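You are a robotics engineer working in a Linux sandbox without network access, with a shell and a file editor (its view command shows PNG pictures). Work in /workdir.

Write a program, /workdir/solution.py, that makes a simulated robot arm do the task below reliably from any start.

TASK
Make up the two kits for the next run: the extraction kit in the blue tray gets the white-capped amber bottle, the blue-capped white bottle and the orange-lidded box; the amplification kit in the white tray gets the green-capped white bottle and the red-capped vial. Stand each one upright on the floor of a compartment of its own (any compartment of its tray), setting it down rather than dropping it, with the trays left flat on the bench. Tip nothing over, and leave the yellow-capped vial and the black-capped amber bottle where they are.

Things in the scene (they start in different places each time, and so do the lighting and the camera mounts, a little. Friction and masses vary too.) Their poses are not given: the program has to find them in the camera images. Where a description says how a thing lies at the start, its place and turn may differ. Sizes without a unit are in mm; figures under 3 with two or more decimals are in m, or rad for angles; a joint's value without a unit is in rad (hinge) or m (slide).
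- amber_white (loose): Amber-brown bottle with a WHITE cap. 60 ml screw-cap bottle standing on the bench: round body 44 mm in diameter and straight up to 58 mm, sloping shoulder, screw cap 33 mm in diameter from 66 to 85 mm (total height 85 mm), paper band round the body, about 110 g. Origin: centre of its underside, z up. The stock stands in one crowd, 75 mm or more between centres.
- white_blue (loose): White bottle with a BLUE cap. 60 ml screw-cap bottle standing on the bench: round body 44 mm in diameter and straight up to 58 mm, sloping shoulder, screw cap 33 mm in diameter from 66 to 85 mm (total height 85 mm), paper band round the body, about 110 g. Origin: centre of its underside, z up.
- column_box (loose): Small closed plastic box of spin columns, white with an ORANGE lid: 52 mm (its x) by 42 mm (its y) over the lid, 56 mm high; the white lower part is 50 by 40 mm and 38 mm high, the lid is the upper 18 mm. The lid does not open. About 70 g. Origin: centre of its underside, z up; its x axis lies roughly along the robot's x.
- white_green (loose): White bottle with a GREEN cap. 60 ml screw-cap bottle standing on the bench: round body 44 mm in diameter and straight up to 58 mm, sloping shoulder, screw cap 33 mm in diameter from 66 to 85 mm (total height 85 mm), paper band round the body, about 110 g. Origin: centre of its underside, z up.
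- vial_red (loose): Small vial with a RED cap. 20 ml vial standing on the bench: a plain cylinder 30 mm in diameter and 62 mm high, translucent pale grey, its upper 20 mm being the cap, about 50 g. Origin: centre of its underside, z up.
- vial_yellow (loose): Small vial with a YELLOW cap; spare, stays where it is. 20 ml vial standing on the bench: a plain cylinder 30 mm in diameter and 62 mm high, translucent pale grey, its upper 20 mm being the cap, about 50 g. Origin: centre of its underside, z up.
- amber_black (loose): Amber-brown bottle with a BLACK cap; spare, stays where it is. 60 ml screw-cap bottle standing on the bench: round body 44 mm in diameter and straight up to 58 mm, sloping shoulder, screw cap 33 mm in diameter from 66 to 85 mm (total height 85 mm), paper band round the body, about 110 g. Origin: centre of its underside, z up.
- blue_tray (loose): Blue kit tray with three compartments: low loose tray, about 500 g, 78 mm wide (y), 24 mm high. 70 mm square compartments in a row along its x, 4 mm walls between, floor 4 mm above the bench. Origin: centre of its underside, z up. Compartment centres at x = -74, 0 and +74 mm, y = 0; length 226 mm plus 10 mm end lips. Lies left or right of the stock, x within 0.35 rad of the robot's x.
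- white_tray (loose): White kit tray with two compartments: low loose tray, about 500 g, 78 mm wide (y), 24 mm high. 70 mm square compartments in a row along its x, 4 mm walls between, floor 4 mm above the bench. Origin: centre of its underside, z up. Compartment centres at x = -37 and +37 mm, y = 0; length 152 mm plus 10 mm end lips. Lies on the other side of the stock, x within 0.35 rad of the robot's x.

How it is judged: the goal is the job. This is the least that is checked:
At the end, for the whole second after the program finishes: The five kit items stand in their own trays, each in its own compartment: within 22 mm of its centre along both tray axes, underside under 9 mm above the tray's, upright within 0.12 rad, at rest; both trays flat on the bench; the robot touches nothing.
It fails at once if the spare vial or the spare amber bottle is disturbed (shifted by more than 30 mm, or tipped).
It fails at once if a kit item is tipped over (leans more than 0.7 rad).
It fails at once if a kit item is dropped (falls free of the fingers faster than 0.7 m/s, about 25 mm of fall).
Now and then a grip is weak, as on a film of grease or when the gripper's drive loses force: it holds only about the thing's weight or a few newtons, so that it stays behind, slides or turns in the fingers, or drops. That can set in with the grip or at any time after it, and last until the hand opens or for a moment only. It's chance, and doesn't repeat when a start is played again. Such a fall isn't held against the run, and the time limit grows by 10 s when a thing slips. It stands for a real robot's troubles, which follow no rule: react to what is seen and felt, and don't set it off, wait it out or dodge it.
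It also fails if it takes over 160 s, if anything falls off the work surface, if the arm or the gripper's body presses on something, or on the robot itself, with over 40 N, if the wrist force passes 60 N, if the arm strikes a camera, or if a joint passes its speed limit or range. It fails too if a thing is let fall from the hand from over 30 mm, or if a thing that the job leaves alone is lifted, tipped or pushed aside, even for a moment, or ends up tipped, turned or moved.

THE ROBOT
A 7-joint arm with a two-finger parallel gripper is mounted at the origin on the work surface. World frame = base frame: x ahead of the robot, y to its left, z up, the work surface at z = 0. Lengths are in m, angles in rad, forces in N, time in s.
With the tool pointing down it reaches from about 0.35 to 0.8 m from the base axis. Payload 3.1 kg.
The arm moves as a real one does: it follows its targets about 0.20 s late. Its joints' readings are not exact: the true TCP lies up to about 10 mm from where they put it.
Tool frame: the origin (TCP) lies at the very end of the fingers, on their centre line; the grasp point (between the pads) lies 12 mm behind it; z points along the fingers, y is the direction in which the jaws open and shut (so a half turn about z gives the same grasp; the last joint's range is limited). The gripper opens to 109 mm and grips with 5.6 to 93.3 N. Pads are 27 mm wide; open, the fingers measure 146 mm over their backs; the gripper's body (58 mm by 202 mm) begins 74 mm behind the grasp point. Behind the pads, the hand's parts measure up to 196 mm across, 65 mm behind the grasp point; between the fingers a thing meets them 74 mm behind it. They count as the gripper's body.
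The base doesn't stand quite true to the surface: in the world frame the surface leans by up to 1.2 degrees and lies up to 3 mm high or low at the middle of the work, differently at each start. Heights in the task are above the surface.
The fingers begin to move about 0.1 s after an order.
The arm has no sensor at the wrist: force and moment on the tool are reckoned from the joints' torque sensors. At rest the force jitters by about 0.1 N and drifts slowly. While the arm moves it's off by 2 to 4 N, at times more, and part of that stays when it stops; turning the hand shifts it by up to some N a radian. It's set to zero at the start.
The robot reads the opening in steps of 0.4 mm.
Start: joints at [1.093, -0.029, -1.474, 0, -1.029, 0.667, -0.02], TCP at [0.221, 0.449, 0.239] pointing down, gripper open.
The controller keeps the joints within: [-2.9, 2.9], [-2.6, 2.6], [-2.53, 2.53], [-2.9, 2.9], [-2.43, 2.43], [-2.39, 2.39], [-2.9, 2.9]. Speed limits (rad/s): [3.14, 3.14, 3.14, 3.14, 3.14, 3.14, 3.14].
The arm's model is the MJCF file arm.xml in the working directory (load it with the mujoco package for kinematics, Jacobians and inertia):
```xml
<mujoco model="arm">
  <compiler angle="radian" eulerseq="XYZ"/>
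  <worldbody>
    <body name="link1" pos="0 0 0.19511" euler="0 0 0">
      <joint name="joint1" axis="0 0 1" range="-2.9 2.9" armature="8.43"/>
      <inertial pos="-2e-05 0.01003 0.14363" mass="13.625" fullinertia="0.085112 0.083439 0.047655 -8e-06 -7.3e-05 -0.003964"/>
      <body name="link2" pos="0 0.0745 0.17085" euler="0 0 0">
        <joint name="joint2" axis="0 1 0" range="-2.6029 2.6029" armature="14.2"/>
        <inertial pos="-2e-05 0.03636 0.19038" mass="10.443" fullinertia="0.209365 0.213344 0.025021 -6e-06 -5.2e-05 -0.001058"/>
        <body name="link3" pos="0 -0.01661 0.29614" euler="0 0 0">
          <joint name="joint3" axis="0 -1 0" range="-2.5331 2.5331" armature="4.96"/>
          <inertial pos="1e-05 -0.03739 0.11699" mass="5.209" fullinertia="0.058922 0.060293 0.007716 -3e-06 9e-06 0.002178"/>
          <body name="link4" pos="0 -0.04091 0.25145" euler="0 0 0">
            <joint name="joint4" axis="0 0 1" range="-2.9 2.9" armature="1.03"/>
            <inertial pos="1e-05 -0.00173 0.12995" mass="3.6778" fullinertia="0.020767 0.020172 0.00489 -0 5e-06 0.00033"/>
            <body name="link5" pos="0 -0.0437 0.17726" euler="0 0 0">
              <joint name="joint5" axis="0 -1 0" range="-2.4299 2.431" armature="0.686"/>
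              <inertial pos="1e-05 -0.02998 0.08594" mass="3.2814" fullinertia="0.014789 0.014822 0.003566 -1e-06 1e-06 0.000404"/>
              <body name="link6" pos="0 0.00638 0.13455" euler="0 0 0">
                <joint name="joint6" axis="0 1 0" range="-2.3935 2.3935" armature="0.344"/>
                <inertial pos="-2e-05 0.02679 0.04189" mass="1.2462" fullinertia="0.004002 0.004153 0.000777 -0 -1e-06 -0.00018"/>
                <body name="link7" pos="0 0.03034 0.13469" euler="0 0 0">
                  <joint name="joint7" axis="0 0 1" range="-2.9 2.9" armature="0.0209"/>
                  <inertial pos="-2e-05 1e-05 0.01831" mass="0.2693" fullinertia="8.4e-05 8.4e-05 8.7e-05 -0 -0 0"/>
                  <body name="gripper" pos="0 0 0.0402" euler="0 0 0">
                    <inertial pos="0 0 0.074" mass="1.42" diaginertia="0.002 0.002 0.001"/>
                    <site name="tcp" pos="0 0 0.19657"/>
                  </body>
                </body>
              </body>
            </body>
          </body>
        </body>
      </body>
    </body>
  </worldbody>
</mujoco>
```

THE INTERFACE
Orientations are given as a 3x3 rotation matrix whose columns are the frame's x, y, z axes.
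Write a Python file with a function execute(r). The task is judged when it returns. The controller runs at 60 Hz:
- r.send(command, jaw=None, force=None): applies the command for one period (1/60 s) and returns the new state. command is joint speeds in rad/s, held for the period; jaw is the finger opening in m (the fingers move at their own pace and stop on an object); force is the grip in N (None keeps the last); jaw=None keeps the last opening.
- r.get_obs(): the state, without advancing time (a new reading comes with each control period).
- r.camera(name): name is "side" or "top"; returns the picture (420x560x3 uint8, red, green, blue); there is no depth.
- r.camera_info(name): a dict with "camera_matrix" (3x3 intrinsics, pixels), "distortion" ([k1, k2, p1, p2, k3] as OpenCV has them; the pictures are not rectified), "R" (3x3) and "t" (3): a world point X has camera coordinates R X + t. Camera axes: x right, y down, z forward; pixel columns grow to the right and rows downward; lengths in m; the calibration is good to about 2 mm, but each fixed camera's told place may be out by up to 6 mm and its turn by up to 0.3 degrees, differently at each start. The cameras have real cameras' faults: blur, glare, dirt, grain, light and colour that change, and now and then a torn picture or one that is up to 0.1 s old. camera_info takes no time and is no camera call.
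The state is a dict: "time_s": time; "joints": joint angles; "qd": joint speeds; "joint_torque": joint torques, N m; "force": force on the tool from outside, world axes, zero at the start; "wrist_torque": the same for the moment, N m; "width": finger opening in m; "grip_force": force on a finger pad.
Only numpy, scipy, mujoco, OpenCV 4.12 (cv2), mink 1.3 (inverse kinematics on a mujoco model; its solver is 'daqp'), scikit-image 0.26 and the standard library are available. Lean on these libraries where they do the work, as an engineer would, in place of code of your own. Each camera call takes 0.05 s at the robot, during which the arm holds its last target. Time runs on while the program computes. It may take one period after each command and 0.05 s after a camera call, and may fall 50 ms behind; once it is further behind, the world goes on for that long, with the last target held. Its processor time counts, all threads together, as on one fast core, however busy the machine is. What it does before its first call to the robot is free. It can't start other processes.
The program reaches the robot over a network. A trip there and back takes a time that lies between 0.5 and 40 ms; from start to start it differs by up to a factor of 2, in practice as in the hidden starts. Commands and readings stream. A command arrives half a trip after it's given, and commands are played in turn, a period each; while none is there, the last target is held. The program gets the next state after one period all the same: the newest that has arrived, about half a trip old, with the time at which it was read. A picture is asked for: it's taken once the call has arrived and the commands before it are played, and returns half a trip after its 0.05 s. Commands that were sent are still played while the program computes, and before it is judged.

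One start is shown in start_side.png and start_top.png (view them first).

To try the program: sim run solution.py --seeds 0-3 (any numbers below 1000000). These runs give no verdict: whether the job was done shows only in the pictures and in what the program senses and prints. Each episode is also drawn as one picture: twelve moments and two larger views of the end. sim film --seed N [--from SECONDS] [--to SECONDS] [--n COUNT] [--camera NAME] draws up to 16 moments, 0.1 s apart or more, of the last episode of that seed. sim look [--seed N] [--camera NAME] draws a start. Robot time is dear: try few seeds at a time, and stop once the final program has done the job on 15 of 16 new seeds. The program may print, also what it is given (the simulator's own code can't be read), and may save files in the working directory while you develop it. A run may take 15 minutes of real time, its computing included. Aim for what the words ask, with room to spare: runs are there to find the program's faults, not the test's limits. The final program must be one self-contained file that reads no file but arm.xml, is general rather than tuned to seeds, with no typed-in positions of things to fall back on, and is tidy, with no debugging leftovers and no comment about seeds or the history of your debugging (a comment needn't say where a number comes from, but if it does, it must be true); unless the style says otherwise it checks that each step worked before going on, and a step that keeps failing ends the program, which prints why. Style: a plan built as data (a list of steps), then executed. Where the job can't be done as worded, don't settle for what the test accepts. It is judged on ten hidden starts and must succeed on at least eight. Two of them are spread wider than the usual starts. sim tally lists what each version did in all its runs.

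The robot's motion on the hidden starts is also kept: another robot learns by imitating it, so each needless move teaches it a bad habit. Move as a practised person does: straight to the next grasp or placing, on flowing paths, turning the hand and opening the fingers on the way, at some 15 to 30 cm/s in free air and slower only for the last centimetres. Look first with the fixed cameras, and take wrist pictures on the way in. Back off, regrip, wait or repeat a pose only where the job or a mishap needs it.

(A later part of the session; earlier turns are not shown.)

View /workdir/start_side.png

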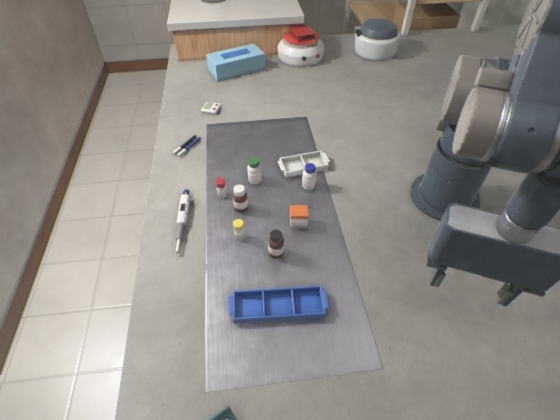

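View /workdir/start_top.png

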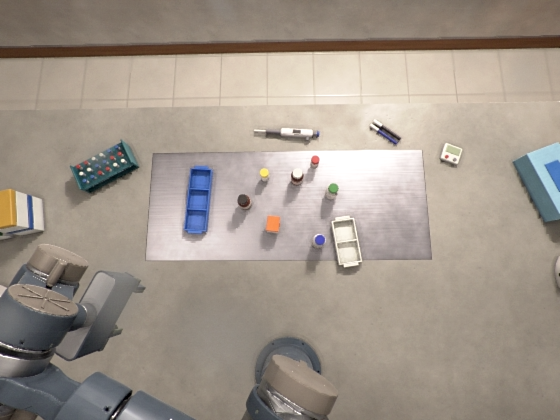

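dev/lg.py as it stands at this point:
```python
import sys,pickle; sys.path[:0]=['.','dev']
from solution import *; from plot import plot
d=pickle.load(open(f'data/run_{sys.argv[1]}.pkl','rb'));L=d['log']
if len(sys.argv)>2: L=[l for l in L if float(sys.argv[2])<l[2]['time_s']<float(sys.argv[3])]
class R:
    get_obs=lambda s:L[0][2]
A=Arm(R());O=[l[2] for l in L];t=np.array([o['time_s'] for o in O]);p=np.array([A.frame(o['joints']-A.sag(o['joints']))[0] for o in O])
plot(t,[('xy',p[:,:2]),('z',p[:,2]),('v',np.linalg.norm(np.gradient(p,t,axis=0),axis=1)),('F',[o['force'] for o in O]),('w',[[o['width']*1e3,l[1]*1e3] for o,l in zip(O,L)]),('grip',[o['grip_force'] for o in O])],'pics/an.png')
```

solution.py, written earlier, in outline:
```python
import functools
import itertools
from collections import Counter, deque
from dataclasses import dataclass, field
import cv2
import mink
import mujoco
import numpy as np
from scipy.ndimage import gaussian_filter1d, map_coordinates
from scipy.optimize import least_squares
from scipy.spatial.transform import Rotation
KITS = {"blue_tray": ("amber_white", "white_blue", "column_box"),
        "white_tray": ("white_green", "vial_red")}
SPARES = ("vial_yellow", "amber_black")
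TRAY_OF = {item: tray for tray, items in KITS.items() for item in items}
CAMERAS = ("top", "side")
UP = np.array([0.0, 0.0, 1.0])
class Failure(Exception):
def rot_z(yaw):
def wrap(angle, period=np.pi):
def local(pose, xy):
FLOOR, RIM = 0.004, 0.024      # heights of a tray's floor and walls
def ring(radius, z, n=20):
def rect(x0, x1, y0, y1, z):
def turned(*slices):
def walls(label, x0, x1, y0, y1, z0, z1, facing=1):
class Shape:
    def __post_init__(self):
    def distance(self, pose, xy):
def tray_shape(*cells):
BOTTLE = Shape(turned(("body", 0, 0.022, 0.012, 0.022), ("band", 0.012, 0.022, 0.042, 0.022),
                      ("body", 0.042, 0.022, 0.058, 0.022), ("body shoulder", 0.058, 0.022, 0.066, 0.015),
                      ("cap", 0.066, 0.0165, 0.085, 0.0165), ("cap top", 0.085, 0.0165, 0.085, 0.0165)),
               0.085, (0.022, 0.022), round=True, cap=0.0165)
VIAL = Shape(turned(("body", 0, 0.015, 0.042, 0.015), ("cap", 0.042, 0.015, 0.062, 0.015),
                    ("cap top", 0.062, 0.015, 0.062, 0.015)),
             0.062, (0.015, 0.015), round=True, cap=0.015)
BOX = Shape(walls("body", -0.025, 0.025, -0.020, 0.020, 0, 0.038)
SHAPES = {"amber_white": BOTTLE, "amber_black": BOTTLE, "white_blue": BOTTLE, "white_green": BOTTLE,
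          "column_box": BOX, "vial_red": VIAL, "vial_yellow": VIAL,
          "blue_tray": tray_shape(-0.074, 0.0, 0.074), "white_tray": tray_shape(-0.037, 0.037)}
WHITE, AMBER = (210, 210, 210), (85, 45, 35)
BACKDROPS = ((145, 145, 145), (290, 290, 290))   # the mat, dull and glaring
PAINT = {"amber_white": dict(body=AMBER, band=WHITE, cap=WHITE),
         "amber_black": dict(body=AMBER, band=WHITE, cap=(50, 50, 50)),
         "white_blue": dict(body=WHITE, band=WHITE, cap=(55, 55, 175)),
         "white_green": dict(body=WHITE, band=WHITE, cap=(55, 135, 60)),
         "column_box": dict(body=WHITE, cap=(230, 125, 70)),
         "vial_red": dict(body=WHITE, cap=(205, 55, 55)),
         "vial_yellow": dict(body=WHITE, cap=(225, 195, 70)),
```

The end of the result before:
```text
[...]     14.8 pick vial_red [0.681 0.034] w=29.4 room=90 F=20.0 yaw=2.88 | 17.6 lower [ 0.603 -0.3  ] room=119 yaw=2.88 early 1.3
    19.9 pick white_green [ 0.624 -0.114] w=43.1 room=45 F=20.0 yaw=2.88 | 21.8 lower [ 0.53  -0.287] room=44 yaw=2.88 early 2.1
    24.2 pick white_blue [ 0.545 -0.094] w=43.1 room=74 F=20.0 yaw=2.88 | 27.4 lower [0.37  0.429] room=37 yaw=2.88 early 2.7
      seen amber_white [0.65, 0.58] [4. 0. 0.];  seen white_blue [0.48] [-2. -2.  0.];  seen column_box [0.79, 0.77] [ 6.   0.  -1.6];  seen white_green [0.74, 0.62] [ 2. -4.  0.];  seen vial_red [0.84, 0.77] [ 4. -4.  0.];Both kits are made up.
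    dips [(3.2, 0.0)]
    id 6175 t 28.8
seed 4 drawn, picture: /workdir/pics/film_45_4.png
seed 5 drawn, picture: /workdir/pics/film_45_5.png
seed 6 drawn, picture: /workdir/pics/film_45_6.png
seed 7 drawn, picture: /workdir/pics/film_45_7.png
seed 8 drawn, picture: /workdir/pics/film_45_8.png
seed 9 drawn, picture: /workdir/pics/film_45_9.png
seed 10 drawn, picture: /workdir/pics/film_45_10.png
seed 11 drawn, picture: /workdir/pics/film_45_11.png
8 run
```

```bash
cd /workdir; python dev/lg.py 69380 18.3 22.5; cp pics/an.png pics/a1.png; python dev/lg.py 92167 18.3 23;cp pics/an.png pics/a2.png; python dev/lg.py 67992 2.8 7; python -c "
import cv2,numpy as np
cv2.imwrite('pics/an.png',np.hstack([cv2.resize(cv2.imread(f'pics/{n}.png'),(800,1380),interpolation=cv2.INTER_AREA) for n in ('a1','a2','an')]))"; sim film --seed 6 --from 19 --to 21.2 --n 12
```

View /workdir/pics/an.png

```text
picture: /workdir/pics/part_0_6.png
```

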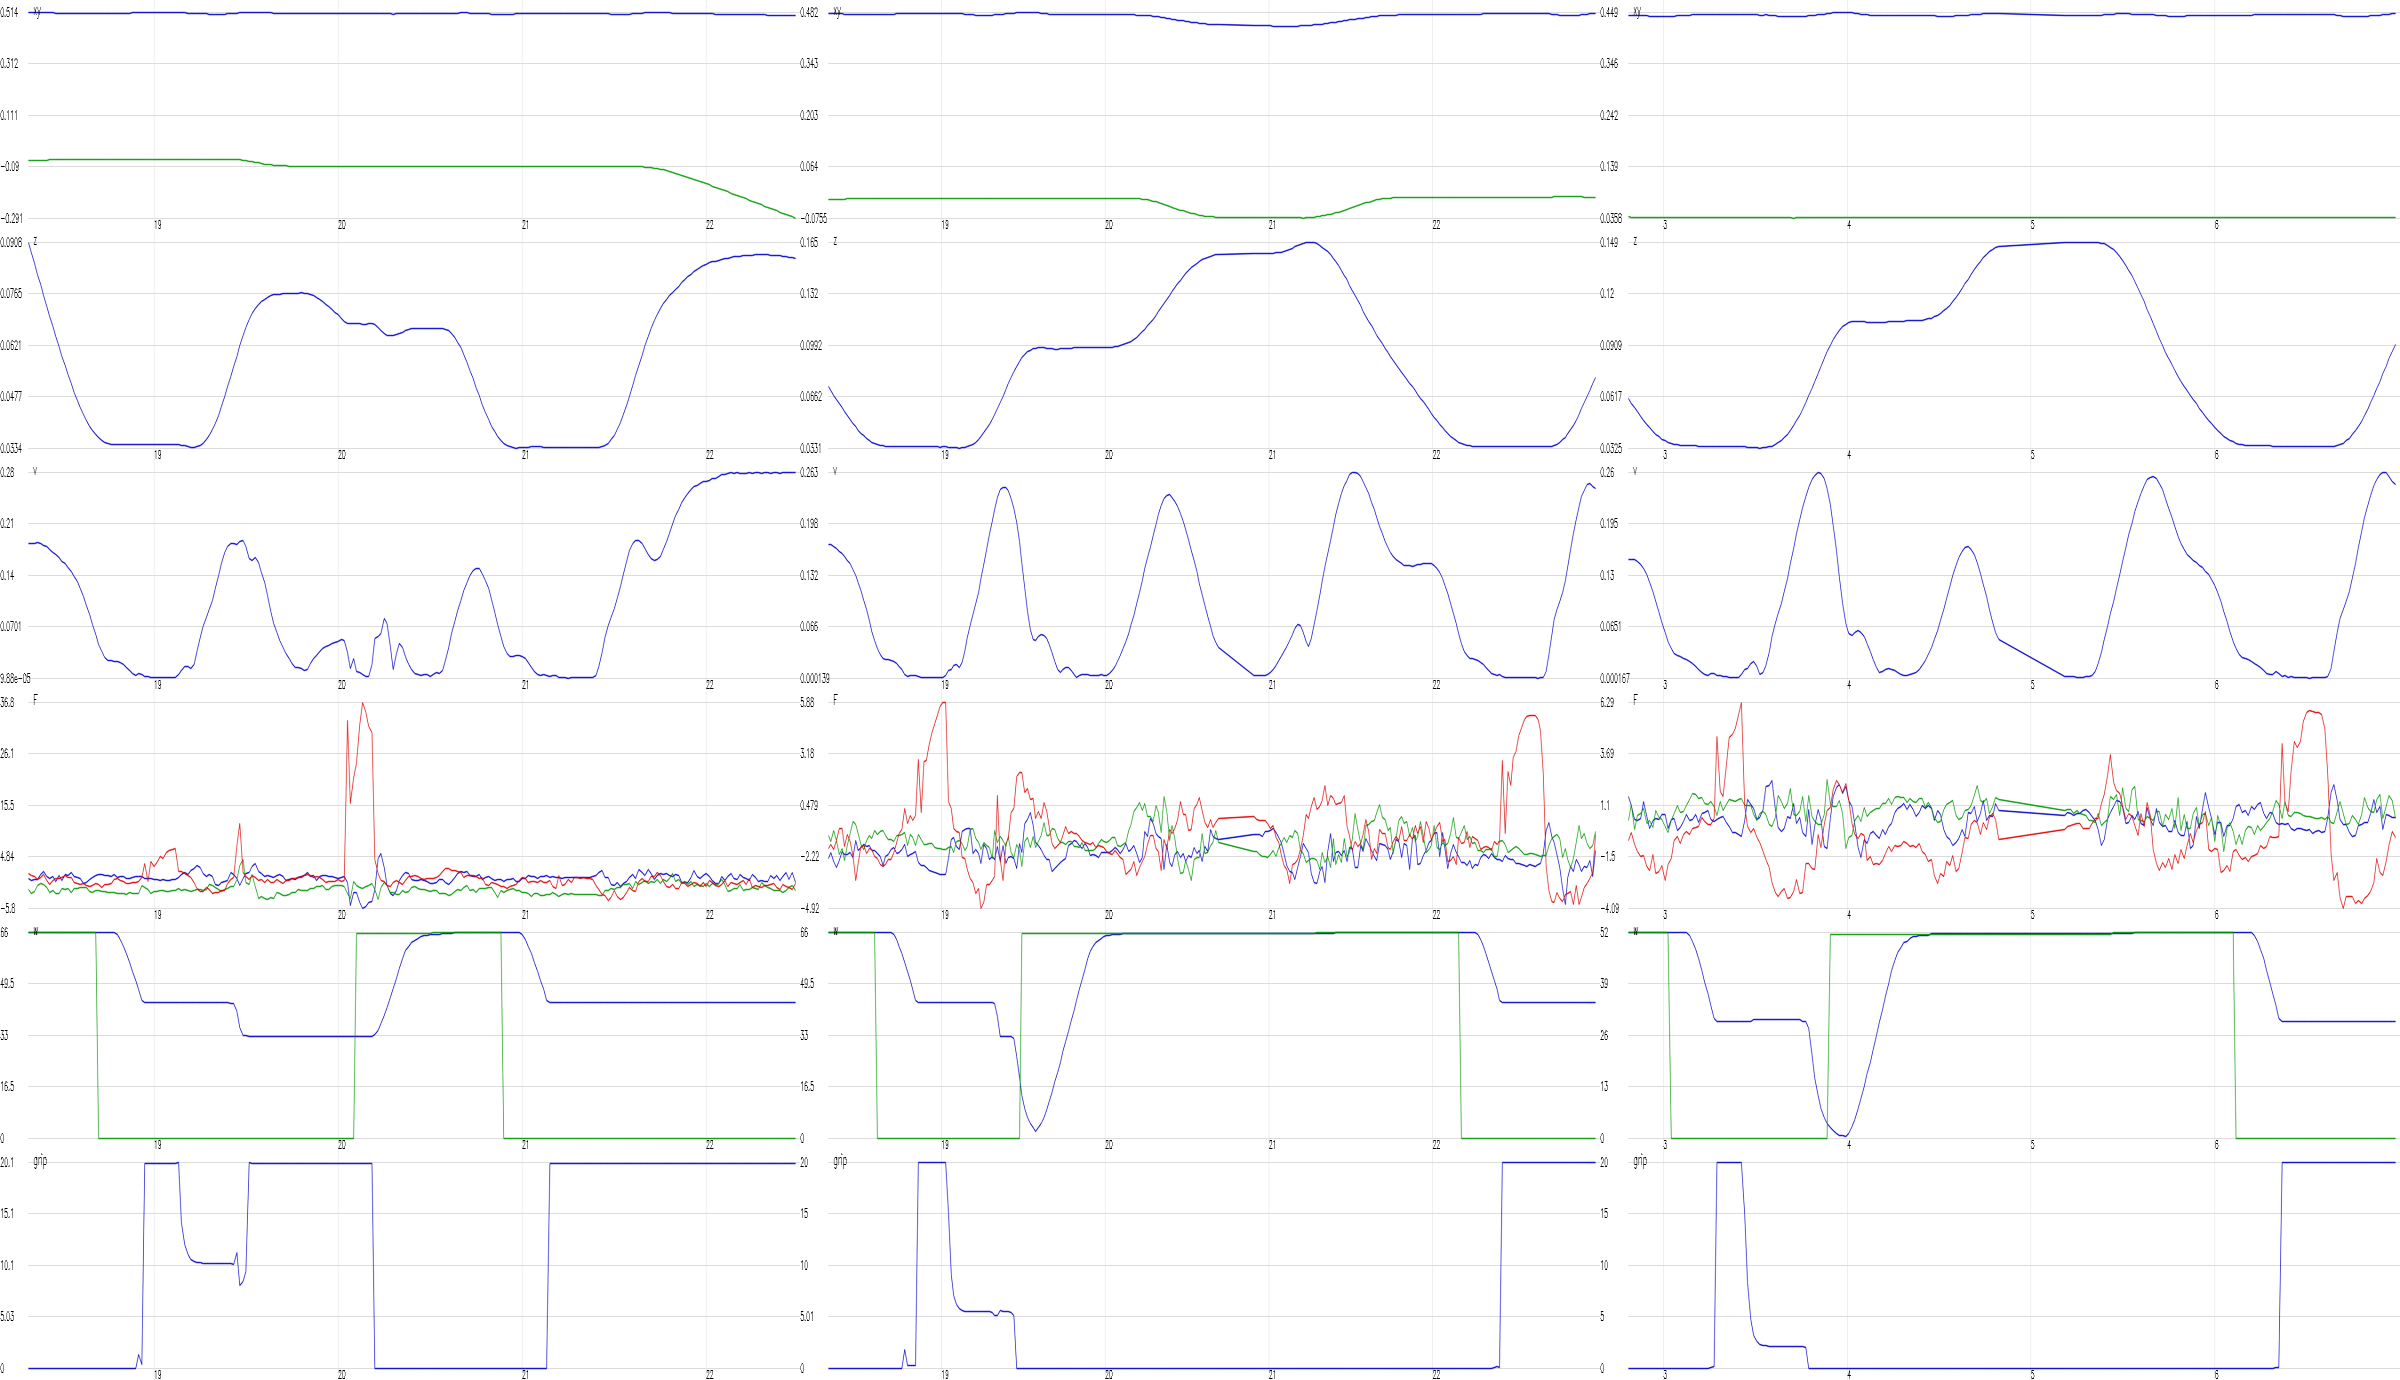

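```bash
cd /workdir; cat > dev/reg.py <<'E'
import os; os.environ['OMP_NUM_THREADS']=os.environ['OPENBLAS_NUM_THREADS']='1'
import sys,pickle,glob; sys.path[:0]=['.','dev']
from solution import *
np.set_printoptions(precision=1,suppress=True,linewidth=200)
rows=[]
for f in (sys.argv[1:] or glob.glob('data/run_*')):
    d=pickle.load(open(f,'rb'));L=d['log']
    class R: get_obs=lambda s:L[0][2]
    A=Arm(R());S=Scene([Camera(d['info'][c]) for c in CAMERAS]);P=d['pics']
    tq=lambda o:o['joints']-A.sag(o['joints'])
    S.survey([View(c,[p[2] for p in P[2*k:2*k+2]],A.hulls(tq(P[0][1]))) for k,c in enumerate(S.cameras)])
    start={n:p.copy() for n,p in S.pose.items()}
    V=[View(c,[p[2]],A.hulls(tq(p[1]))) for c,p in zip(S.cameras,P[-2:])]
    jaw=np.array([l[1] for l in L]);cl=np.flatnonzero((jaw[1:]==0)&(jaw[:-1]>0))+1;op=np.flatnonzero((jaw[1:]>0)&(jaw[:-1]==0))+1
    for a,b in zip(cl,op):
        qa,qb=tq(L[a+22][2]),tq(L[b][2]);pa,Ra=A.frame(qa);pb,Rb=A.frame(qb)
        n=min(TRAY_OF,key=lambda n:np.linalg.norm(start[n][:2]-pa[:2]))
        if not S.cell_at(pb) or np.linalg.norm(start[n][:2]-pa[:2])>.004: continue
        S.pose[n]=np.r_[pb[:2],0.]
        if not S.confirm(V,n): continue
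        v=S.showing(V,n);S.measure(v,n);c=S.cell(*S.cell_at(pb))
        e=S.pose[n][:2]-c[:2];early=(pb[2]-S.bench.level(pb[:2])-FLOOR)-(pa[2]-S.bench.level(pa[:2]))
        rows.append(dict(f=f,n=n,e=e*1e3,l=local(c,S.pose[n][:2])*1e3,early=early*1e3,pa=pa,pb=pb,Ra=Ra,Rb=Rb,nv=len(v),ta=(pa[:2]-start[n][:2])*1e3,tb=(pb[:2]-c[:2])*1e3))
pickle.dump(rows,open('data/reg.pkl','wb'))
for k in('e','l','ta','tb','early'):
    for sg in(1,-1):
        x=np.array([r[k] for r in rows if r['pb'][1]*sg>0]);print(k,sg,len(x),x.mean(0).round(1),x.std(0).round(1),np.abs(x).max(0).round(1))
A=[];y=[]
def basis(p):
    u=p[:2]/np.linalg.norm(p[:2]);return np.c_[np.eye(2),u,[-u[1],u[0]]]
for r in rows:
    xa,xb,yb=r['Ra'][:2,0],r['Rb'][:2,0],r['Rb'][:2,1];e=r['e']-r['tb']
    A+=[yb@basis(r['pb']),xb@basis(r['pb'])-xa@basis(r['pa'])];y+=[yb@e,xb@e+xa@r['ta']]
A=np.array(A);y=np.array(y)
for cols in([0,1],[2,3],[0,1,2,3]):
    x=np.linalg.lstsq(A[:,cols],y,rcond=None)[0];print(cols,x,y.reshape(-1,2).std(0),(y-A[:,cols]@x).reshape(-1,2).std(0))
A=np.array([np.r_[1,(r['pb']-r['pa'])[:2]] for r in rows]);y=np.array([r['early'] for r in rows]);x=np.linalg.lstsq(A,y,rcond=None)[0];print(x,(y-A@x).std())
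E
python dev/reg.py
```

```text
e 1 28 [ 2.8 -0.1] [2.1 2.2] [6.1 8.3]
e -1 29 [ 0.2 -0.5] [2. 4.] [ 3.9 12.6]
l 1 28 [ 2.8 -0.1] [2.1 2.3] [6.1 8.4]
l -1 29 [ 0.2 -0.5] [2. 4.] [ 4.2 12.6]
ta 1 28 [0.5 0. ] [0.5 0.5] [1.6 1.1]
ta -1 29 [0.4 0.1] [0.6 0.4] [1.9 0.8]
tb 1 28 [ 0.6 -0.4] [0.7 0.6] [2.  2.2]
tb -1 29 [0.4 0.1] [0.4 0.6] [1.3 2.2]
early 1 28 1.2 2.1 6.0
early -1 29 -1.2 2.4 4.8
[0, 1] [2.7 0.7] [3.3 2.5] [2.8 2.5]
[2, 3] [ 1.8 -0.7] [3.3 2.5] [3.1 2.1]
[0, 1, 2, 3] [ 1.7  2.1  1.1 -1.7] [3.3 2.5] [2.9 2.1]
[ -0.9 -10.1   2.6] 1.8532668011095494
```

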